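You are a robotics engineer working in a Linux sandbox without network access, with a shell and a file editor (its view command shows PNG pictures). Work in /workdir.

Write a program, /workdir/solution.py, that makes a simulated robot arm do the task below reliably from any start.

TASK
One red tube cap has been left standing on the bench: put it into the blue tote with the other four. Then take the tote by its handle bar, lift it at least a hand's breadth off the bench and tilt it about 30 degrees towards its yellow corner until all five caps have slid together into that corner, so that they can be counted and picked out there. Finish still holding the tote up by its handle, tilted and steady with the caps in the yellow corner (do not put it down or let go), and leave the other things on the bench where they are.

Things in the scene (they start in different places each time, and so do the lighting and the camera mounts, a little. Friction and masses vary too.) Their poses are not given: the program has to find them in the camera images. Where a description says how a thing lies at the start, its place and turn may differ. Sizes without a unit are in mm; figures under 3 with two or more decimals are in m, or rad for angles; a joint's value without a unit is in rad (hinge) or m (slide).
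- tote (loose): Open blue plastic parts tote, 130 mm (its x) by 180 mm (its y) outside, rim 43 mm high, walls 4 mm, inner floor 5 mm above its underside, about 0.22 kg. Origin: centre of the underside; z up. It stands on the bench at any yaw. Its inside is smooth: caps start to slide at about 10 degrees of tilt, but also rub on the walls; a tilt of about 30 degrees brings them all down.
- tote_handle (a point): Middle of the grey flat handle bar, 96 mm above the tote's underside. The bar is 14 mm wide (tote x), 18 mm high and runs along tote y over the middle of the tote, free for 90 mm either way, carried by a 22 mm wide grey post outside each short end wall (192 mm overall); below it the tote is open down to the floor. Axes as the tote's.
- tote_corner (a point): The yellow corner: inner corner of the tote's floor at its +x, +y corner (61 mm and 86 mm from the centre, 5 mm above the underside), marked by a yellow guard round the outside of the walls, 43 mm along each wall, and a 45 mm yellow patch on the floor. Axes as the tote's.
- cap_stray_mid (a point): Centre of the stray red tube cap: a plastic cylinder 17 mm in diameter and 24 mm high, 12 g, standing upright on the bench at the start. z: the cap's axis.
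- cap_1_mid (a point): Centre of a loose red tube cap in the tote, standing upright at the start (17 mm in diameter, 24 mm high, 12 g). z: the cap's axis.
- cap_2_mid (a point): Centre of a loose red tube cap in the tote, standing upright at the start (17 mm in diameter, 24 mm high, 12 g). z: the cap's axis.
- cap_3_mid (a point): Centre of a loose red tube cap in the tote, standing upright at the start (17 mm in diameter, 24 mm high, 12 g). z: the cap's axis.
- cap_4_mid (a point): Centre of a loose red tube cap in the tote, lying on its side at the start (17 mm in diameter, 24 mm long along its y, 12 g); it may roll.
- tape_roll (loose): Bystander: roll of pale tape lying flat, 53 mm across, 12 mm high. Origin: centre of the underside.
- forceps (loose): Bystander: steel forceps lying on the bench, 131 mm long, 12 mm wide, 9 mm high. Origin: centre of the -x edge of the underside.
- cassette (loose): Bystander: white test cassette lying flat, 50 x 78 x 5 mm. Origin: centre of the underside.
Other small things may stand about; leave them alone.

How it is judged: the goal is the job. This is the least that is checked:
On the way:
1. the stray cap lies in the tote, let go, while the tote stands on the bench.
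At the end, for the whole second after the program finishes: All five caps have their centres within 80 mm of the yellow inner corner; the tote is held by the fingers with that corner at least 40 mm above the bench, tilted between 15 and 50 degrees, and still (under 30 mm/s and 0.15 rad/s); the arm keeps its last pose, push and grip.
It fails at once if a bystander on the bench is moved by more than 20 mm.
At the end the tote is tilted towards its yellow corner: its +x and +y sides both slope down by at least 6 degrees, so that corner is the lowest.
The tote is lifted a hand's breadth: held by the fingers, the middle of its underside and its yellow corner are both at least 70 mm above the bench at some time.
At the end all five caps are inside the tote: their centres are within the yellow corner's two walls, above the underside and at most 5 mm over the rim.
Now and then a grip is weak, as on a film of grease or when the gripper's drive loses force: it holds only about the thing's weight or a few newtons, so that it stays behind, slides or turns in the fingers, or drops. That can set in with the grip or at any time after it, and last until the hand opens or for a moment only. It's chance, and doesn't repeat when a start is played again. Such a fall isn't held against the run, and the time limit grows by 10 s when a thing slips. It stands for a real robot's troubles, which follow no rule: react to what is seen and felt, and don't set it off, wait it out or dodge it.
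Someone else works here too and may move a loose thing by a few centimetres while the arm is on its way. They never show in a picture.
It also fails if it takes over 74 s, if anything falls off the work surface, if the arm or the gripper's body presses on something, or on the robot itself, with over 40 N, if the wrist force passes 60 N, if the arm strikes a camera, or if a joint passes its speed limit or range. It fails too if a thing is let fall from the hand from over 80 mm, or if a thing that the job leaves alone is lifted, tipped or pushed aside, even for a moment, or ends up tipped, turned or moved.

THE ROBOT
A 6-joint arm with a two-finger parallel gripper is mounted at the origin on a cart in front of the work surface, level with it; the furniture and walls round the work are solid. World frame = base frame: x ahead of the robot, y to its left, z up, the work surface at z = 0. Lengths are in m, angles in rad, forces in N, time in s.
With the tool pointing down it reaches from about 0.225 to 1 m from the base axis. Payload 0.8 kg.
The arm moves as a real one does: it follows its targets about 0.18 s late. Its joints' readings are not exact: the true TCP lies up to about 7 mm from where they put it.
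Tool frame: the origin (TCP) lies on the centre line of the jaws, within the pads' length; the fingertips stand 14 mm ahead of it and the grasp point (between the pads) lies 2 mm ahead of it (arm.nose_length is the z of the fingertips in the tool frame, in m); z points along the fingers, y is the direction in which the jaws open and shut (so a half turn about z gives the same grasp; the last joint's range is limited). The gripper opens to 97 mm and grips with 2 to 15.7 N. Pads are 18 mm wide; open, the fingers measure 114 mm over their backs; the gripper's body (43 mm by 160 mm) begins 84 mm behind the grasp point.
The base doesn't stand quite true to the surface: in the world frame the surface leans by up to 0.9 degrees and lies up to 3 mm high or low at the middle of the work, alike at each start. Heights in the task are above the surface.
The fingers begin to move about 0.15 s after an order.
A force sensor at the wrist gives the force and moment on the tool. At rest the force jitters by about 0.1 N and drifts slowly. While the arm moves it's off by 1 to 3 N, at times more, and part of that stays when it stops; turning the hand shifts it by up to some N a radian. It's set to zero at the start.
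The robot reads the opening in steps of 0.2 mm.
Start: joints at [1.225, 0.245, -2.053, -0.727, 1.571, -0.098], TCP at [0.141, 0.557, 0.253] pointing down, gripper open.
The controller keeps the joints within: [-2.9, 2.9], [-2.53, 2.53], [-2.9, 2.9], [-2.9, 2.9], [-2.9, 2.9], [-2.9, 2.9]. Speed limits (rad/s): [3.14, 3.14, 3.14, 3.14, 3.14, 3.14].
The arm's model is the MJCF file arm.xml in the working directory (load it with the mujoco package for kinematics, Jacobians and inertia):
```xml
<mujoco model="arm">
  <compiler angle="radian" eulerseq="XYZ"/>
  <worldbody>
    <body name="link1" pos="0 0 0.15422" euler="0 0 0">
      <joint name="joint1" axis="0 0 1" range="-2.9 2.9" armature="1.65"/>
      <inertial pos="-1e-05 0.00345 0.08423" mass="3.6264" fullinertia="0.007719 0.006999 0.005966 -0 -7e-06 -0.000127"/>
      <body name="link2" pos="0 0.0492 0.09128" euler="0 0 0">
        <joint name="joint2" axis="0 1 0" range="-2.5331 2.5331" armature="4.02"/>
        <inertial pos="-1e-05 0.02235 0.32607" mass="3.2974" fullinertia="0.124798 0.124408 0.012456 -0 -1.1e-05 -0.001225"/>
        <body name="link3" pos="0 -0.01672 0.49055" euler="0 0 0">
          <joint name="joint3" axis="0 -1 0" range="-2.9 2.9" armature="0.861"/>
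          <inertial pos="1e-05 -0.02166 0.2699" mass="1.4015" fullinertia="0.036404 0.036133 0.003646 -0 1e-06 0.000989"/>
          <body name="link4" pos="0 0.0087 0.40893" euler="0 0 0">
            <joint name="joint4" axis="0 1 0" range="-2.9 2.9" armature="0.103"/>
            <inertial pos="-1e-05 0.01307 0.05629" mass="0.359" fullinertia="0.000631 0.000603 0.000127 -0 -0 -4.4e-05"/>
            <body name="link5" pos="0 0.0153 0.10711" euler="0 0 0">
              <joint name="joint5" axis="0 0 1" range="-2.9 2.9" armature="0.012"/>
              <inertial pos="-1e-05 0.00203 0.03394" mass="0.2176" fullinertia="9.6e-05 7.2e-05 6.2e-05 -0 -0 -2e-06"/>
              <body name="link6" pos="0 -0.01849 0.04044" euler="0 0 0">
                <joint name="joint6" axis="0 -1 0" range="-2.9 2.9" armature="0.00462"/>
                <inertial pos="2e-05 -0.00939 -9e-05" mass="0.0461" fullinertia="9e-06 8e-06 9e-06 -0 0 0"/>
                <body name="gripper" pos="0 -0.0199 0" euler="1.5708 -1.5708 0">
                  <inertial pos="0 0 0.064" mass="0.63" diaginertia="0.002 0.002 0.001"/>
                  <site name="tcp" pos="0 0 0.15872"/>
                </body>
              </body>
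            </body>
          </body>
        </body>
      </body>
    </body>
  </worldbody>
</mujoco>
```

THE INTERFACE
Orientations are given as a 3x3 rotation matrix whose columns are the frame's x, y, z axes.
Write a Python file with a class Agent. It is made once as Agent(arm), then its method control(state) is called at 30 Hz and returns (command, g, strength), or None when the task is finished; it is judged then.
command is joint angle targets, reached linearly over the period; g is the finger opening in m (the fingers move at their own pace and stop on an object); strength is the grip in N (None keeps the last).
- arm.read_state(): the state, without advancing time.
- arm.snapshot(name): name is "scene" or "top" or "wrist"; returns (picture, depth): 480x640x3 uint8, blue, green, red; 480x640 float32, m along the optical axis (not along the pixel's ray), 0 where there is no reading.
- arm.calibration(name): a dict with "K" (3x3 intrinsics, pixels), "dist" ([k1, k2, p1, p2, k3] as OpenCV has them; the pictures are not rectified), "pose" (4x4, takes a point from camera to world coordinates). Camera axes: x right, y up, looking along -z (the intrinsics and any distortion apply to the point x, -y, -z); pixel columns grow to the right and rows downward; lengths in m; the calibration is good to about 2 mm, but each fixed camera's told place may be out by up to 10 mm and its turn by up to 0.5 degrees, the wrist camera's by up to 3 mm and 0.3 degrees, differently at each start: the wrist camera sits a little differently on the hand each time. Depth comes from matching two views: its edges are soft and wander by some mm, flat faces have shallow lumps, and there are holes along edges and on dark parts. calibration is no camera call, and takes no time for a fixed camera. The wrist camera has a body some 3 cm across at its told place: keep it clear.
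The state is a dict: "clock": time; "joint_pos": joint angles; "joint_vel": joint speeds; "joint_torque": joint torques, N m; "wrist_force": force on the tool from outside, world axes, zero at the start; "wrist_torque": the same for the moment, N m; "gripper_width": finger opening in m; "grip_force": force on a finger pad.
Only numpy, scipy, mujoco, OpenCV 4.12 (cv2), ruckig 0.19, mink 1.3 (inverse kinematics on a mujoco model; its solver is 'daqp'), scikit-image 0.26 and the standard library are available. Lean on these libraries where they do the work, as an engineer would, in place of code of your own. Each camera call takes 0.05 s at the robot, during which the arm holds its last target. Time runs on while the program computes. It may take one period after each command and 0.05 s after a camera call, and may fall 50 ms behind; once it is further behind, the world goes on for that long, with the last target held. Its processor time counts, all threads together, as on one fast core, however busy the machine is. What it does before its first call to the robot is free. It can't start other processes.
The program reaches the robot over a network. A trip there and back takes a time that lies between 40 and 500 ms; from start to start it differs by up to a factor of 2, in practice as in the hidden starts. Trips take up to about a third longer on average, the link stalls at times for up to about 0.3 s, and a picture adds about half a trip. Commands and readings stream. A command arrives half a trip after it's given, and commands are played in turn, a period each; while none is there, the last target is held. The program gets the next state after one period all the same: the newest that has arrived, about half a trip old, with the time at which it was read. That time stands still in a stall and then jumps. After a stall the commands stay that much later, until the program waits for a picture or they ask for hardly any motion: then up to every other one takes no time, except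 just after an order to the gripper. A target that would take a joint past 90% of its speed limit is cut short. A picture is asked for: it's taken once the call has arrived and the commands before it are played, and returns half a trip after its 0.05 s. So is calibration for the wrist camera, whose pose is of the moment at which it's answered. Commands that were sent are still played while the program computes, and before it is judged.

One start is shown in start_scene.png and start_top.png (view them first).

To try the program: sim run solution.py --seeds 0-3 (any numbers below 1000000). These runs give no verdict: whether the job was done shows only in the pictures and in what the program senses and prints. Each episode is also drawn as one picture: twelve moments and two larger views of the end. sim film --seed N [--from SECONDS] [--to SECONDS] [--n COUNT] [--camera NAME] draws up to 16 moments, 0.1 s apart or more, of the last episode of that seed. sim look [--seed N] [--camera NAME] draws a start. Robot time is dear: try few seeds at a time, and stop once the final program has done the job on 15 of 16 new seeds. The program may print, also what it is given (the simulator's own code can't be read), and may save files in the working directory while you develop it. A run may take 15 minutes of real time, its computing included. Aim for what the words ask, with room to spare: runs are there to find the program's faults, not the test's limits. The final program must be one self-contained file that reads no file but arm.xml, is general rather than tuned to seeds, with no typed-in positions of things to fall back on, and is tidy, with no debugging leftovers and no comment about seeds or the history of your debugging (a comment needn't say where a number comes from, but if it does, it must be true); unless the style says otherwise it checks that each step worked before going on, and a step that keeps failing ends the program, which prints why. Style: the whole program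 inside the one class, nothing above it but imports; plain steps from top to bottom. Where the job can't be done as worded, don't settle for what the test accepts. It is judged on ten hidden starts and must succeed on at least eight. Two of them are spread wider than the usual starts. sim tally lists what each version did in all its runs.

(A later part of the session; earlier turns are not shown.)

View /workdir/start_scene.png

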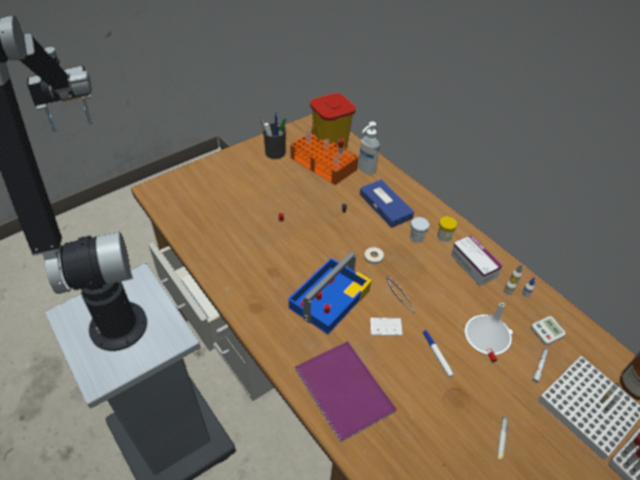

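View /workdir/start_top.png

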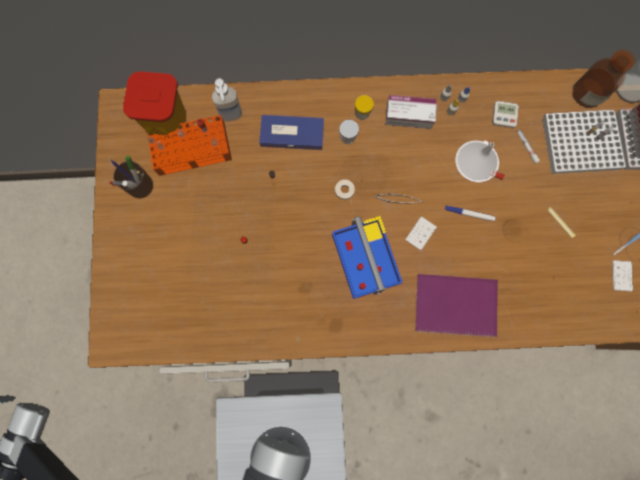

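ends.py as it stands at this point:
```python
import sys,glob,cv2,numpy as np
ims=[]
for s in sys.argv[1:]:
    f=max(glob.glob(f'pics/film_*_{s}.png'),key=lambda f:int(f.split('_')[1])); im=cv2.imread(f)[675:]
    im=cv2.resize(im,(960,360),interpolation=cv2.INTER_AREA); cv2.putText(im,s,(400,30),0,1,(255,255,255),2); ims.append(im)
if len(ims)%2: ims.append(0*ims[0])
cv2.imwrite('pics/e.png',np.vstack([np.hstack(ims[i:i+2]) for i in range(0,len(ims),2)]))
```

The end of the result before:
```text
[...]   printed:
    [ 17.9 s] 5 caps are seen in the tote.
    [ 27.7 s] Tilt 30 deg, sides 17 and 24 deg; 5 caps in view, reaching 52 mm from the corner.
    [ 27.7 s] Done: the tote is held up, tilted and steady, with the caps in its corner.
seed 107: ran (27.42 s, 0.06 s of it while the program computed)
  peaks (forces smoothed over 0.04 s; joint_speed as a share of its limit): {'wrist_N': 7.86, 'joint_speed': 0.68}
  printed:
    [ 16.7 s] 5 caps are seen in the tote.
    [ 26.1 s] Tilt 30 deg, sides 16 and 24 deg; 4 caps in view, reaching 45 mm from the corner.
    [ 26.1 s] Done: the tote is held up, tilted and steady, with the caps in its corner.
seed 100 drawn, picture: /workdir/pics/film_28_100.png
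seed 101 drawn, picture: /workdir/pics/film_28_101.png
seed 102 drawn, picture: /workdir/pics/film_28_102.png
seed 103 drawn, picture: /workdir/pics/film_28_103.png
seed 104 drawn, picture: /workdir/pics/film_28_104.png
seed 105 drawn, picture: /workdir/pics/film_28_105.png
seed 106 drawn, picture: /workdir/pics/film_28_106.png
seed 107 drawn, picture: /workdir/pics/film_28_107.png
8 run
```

```bash
cd /workdir; python ends.py 100 101 102 103 104 105 106 107; cp pics/e.png pics/e1.png; sim run solution.py --seeds 108-115 | grep -v drawn; python ends.py 108 109 110 111 112 113 114 115
```

View /workdir/pics/e1.png

View /workdir/pics/e.png

```text
seed 108: ran (28.22 s, 0.06 s of it while the program computed)
  peaks (forces smoothed over 0.04 s; joint_speed as a share of its limit): {'wrist_N': 3.0, 'joint_speed': 0.66}; upsets: ['cap_stray was moved 27 mm at 2.0 s']
  printed:
    [ 17.7 s] 5 caps are seen in the tote.
    [ 26.9 s] Tilt 30 deg, sides 17 and 24 deg; 5 caps in view, reaching 50 mm from the corner.
    [ 26.9 s] Done: the tote is held up, tilted and steady, with the caps in its corner.
seed 109: ran (28.07 s, 0.06 s of it while the program computed)
  peaks (forces smoothed over 0.04 s; joint_speed as a share of its limit): {'wrist_N': 5.76, 'joint_speed': 0.69}
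  printed:
    [ 17.1 s] 5 caps are seen in the tote.
    [ 26.7 s] Tilt 30 deg, sides 16 and 24 deg; 5 caps in view, reaching 65 mm from the corner.
    [ 26.7 s] Done: the tote is held up, tilted and steady, with the caps in its corner.
seed 110: ran (26.47 s)
  peaks (forces smoothed over 0.04 s; joint_speed as a share of its limit): {'wrist_N': 4.2, 'joint_speed': 0.69}
  printed:
    [ 16.0 s] 5 caps are seen in the tote.
    [ 25.1 s] Tilt 30 deg, sides 17 and 24 deg; 4 caps in view, reaching 51 mm from the corner.
    [ 25.1 s] Done: the tote is held up, tilted and steady, with the caps in its corner.
seed 111: ran (34.11 s, 0.05 s of it while the program computed)
  peaks (forces smoothed over 0.04 s; joint_speed as a share of its limit): {'wrist_N': 3.53, 'joint_speed': 0.68}
  printed:
    [ 17.3 s] 5 caps are seen in the tote.
    [ 21.9 s] The grip on the tote has failed; setting it down for a new grip.
    [ 32.8 s] Tilt 30 deg, sides 17 and 24 deg; 6 caps in view, reaching 53 mm from the corner.
    [ 32.8 s] Done: the tote is held up, tilted and steady, with the caps in its corner.
seed 112: ran (34.29 s, 0.05 s of it while the program computed)
  peaks (forces smoothed over 0.04 s; joint_speed as a share of its limit): {'wrist_N': 8.96, 'joint_speed': 0.69}
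  printed:
    [ 17.1 s] 5 caps are seen in the tote.
    [ 22.1 s] The grip on the tote has failed; setting it down for a new grip.
    [ 33.0 s] Tilt 30 deg, sides 17 and 24 deg; 4 caps in view, reaching 51 mm from the corner.
    [ 33.0 s] Done: the tote is held up, tilted and steady, with the caps in its corner.
seed 113: ran (41.64 s, 0.05 s of it while the program computed)
  peaks (forces smoothed over 0.04 s; joint_speed as a share of its limit): {'wrist_N': 4.63, 'joint_speed': 0.66}
  printed:
    [  8.0 s] The cap is not in the fingers.
    [ 14.5 s] The cap is not in the fingers.
    [ 30.7 s] 5 caps are seen in the tote.
    [ 40.3 s] Tilt 30 deg, sides 16 and 24 deg; 5 caps in view, reaching 48 mm from the corner.
    [ 40.3 s] Done: the tote is held up, tilted and steady, with the caps in its corner.
seed 114: ran (27.67 s, 0.05 s of it while the program computed)
  peaks (forces smoothed over 0.04 s; joint_speed as a share of its limit): {'wrist_N': 5.5, 'joint_speed': 0.68}
  printed:
    [ 16.6 s] 5 caps are seen in the tote.
    [ 26.3 s] Tilt 30 deg, sides 17 and 24 deg; 4 caps in view, reaching 43 mm from the corner.
    [ 26.3 s] Done: the tote is held up, tilted and steady, with the caps in its corner.
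seed 115: ran (27.65 s, 0.05 s of it while the program computed)
  peaks (forces smoothed over 0.04 s; joint_speed as a share of its limit): {'wrist_N': 6.37, 'joint_speed': 0.69}
  printed:
    [ 16.9 s] 5 caps are seen in the tote.
    [ 26.3 s] Tilt 29 deg, sides 16 and 24 deg; 5 caps in view, reaching 50 mm from the corner.
    [ 26.3 s] Done: the tote is held up, tilted and steady, with the caps in its corner.
8 run
```

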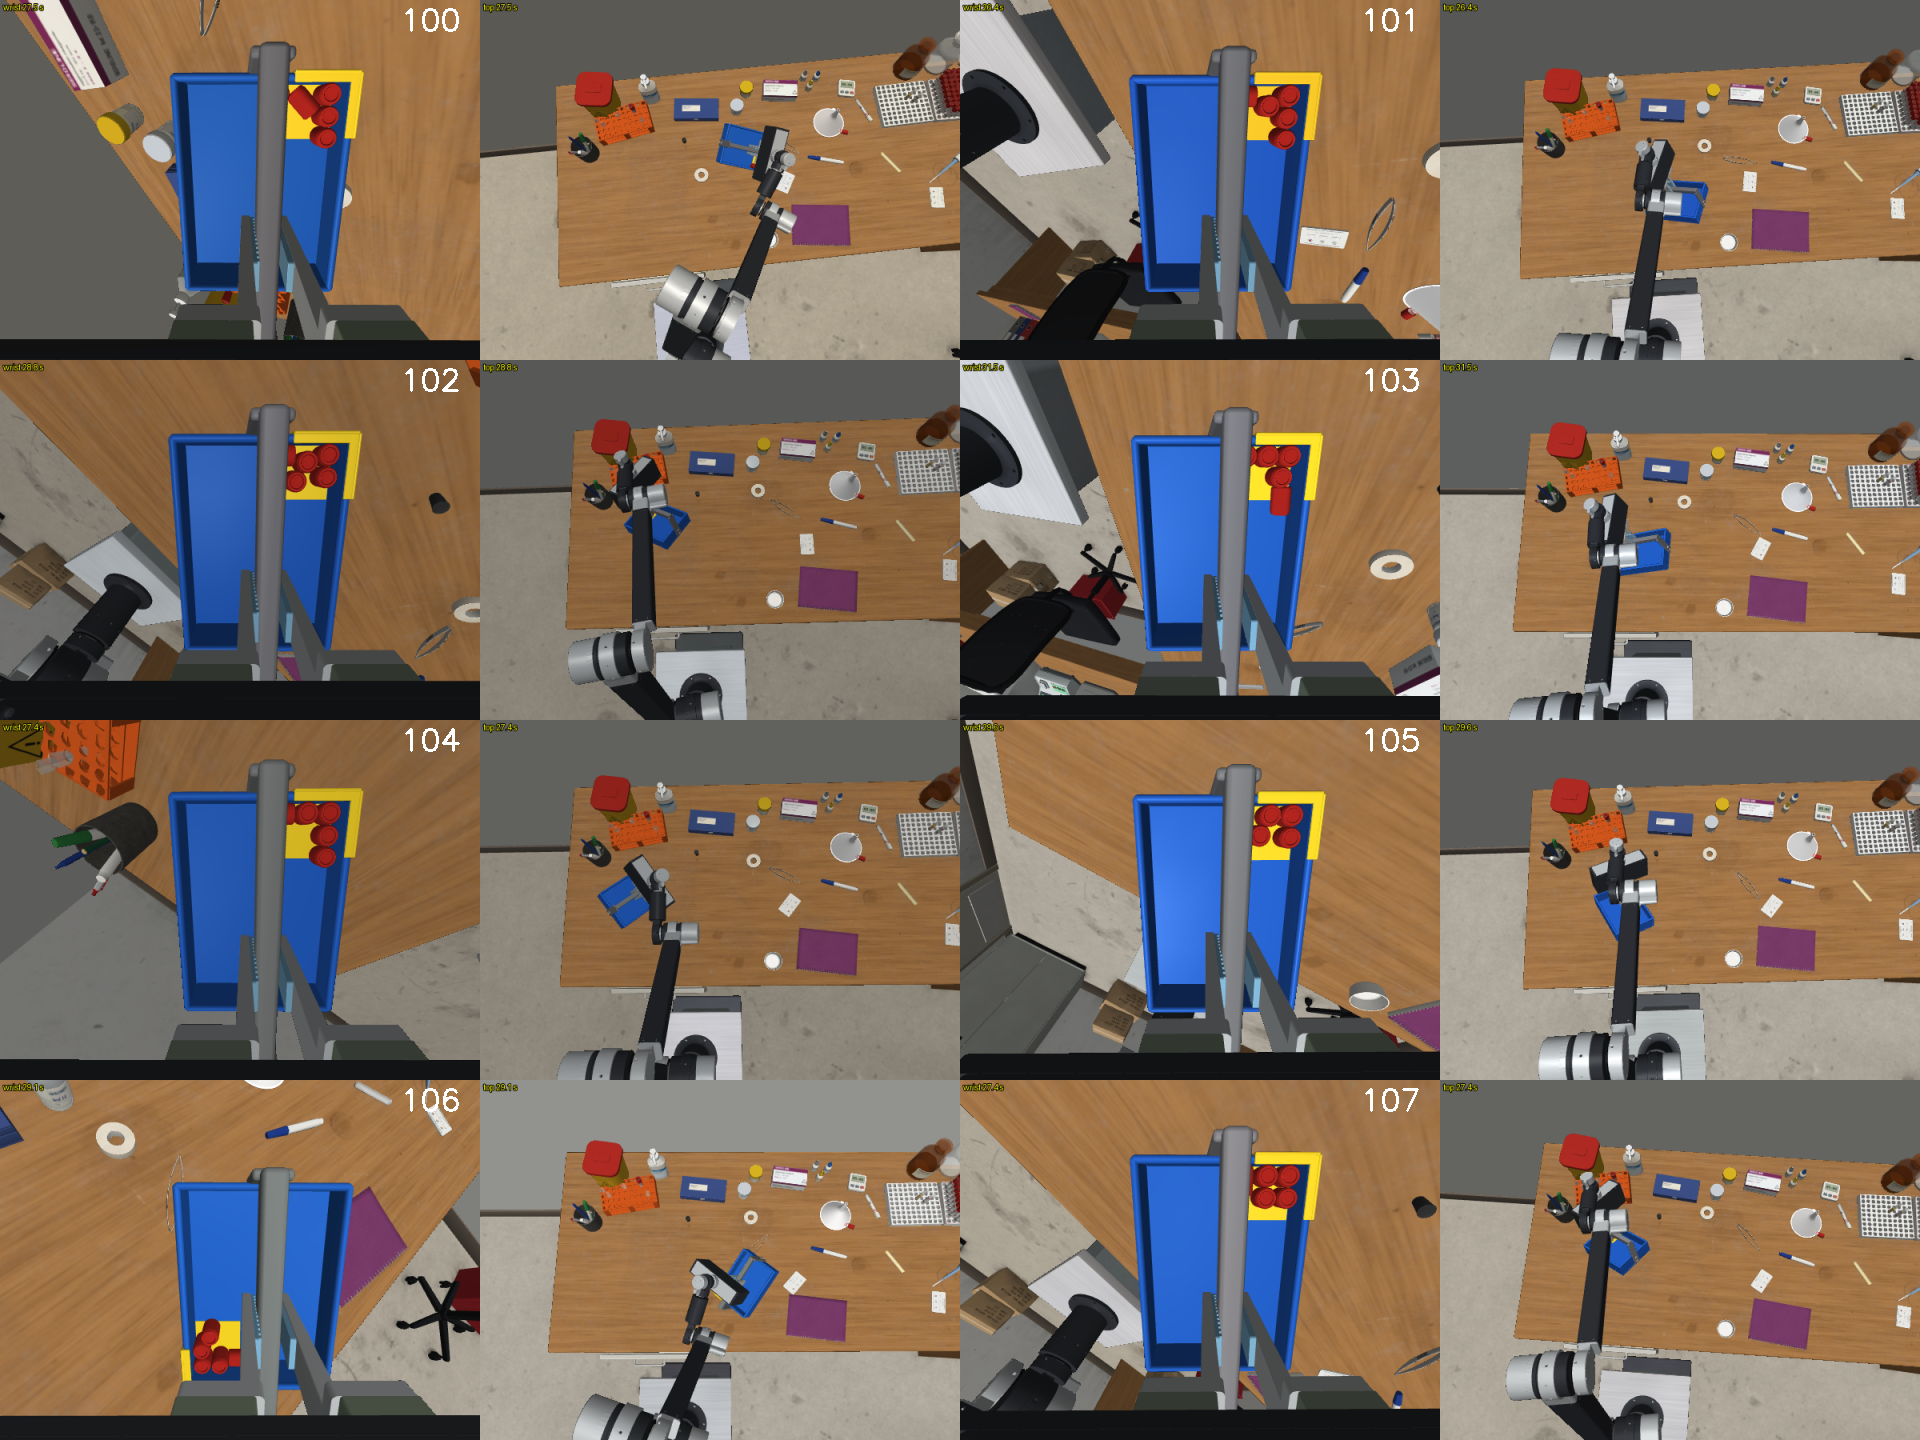

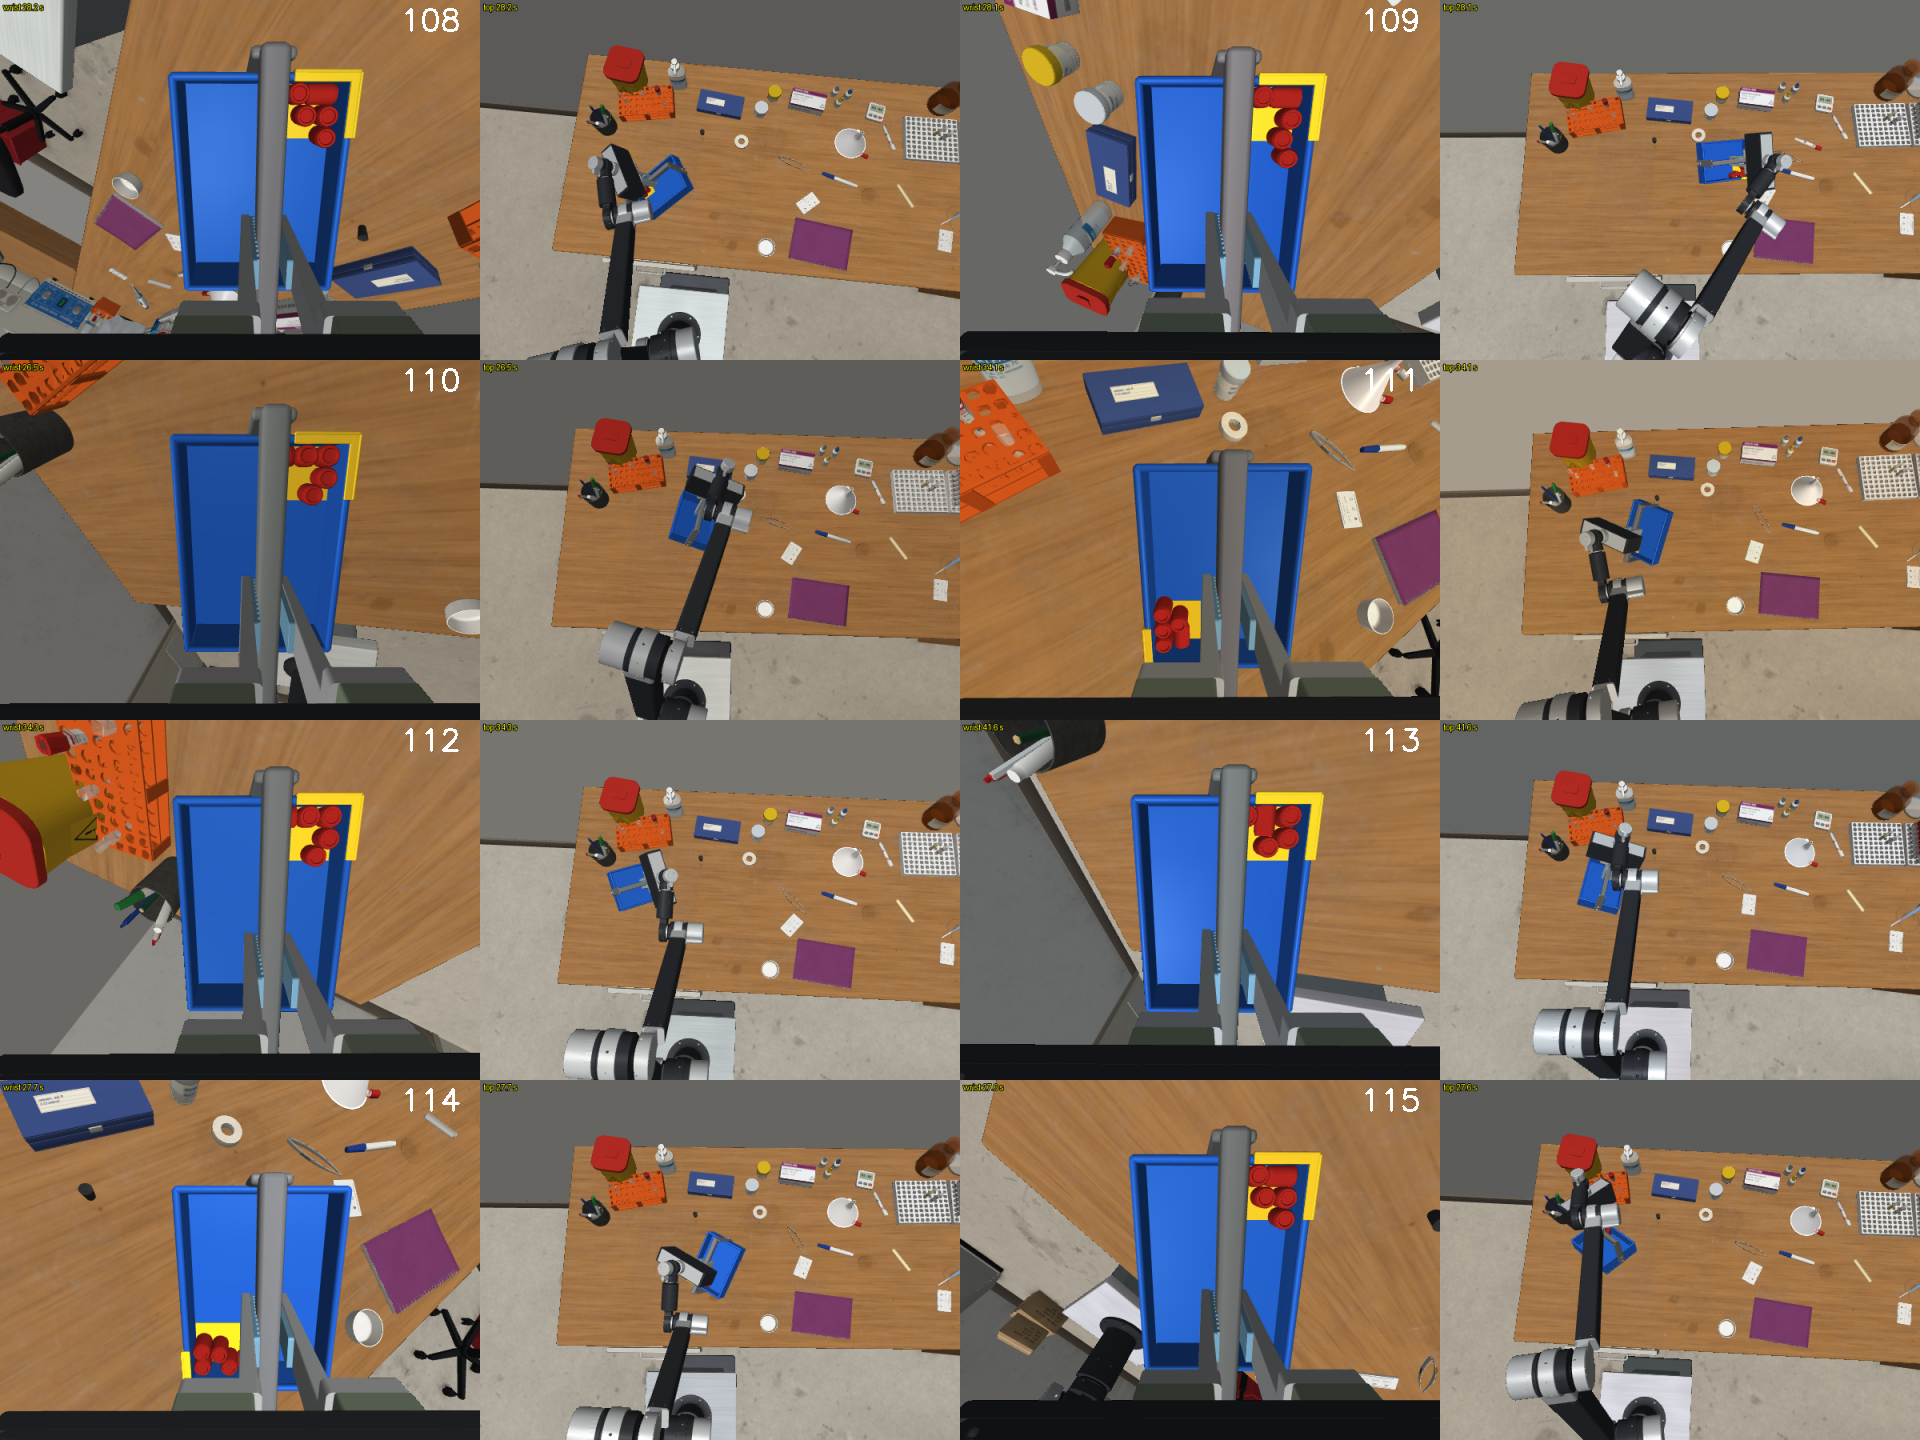

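```bash
cd /workdir; sim film --seed 113 --from 5.5 --to 15.5 --n 16 --camera wrist; sim film --seed 100 --from 23.6 --to 25.4 --n 8 --camera wrist; sim film --seed 105 --from 25.6 --to 27.4 --n 8 --camera wrist; sim film --seed 114 --from 23.7 --to 25.5 --n 8 --camera wrist; sim tally; ls -t pics | head -4
```

```text
picture: /workdir/pics/part_0_113.png
picture: /workdir/pics/part_1_100.png
picture: /workdir/pics/part_2_105.png
picture: /workdir/pics/part_3_114.png
version 1, probe.py: 1 runs, on seeds 0; peak wrist force 1 N, highest fall 0 mm, largest shift of a thing to be left alone 0 mm
version 2, dbg.py: 1 runs, on seeds 0; peak wrist force 0 N, highest fall 0 mm, largest shift of a thing to be left alone 0 mm
version 3, dbg.py: 1 runs, on seeds 0; peak wrist force 4 N, highest fall 2 mm, largest shift of a thing to be left alone 0 mm
version 4, dbg.py: 4 runs, on seeds 1-4; peak wrist force 9 N, highest fall 6 mm, largest shift of a thing to be left alone 0 mm
version 5, dbg.py: 8 runs, on seeds 5-12; peak wrist force 12 N, highest fall 4 mm, largest shift of a thing to be left alone 0 mm
version 6, inj_droptote.py: 2 runs, on seeds 13-14; peak wrist force 9 N, highest fall 108 mm, largest shift of a thing to be left alone 0 mm
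version 7, inj_dropcap.py: 1 runs, on seeds 15; peak wrist force 6 N, highest fall 87 mm, largest shift of a thing to be left alone 0 mm
version 8, inj_weak.py: 1 runs, on seeds 16; peak wrist force 5 N, highest fall 3 mm, largest shift of a thing to be left alone 0 mm
version 9, inj_tip.py: 1 runs, on seeds 3; peak wrist force 6 N, highest fall 22 mm, largest shift of a thing to be left alone 0 mm
version 10, solution.py as it stands: 16 runs, on seeds 100-115; peak wrist force 14 N, highest fall 4 mm, largest shift of a thing to be left alone 0 mm
part_3_114.png
part_2_105.png
part_1_100.png
part_0_113.png
```

View /workdir/pics/part_0_113.png

```bash
cd /workdir; python -c "
import cv2,numpy as np
im=[cv2.imread('pics/'+n) for n in ['part_1_100.png','part_2_105.png','part_3_114.png']]
cv2.imwrite('pics/m.png',np.vstack(im)); print(im[0].shape)"
```

View /workdir/pics/m.png

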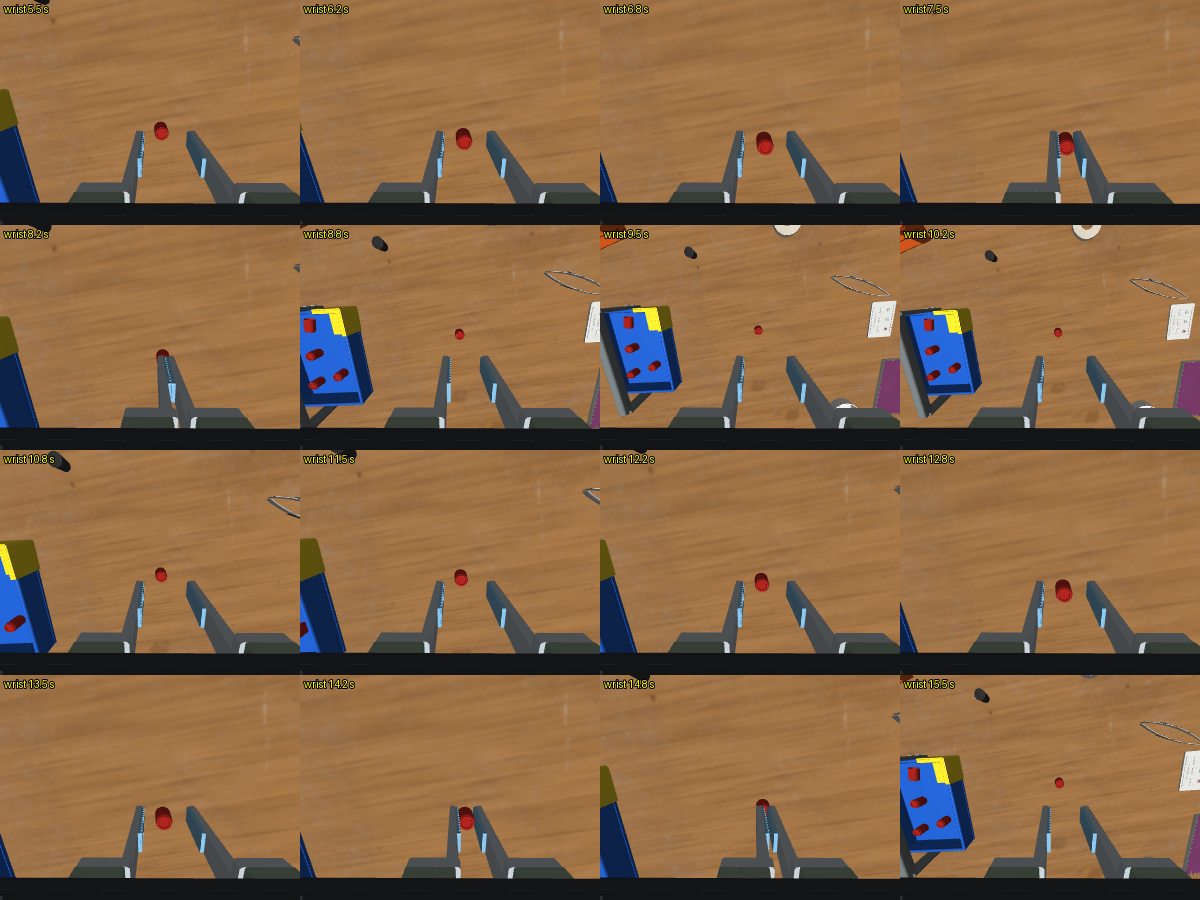

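```text
(900, 1200, 3)
```

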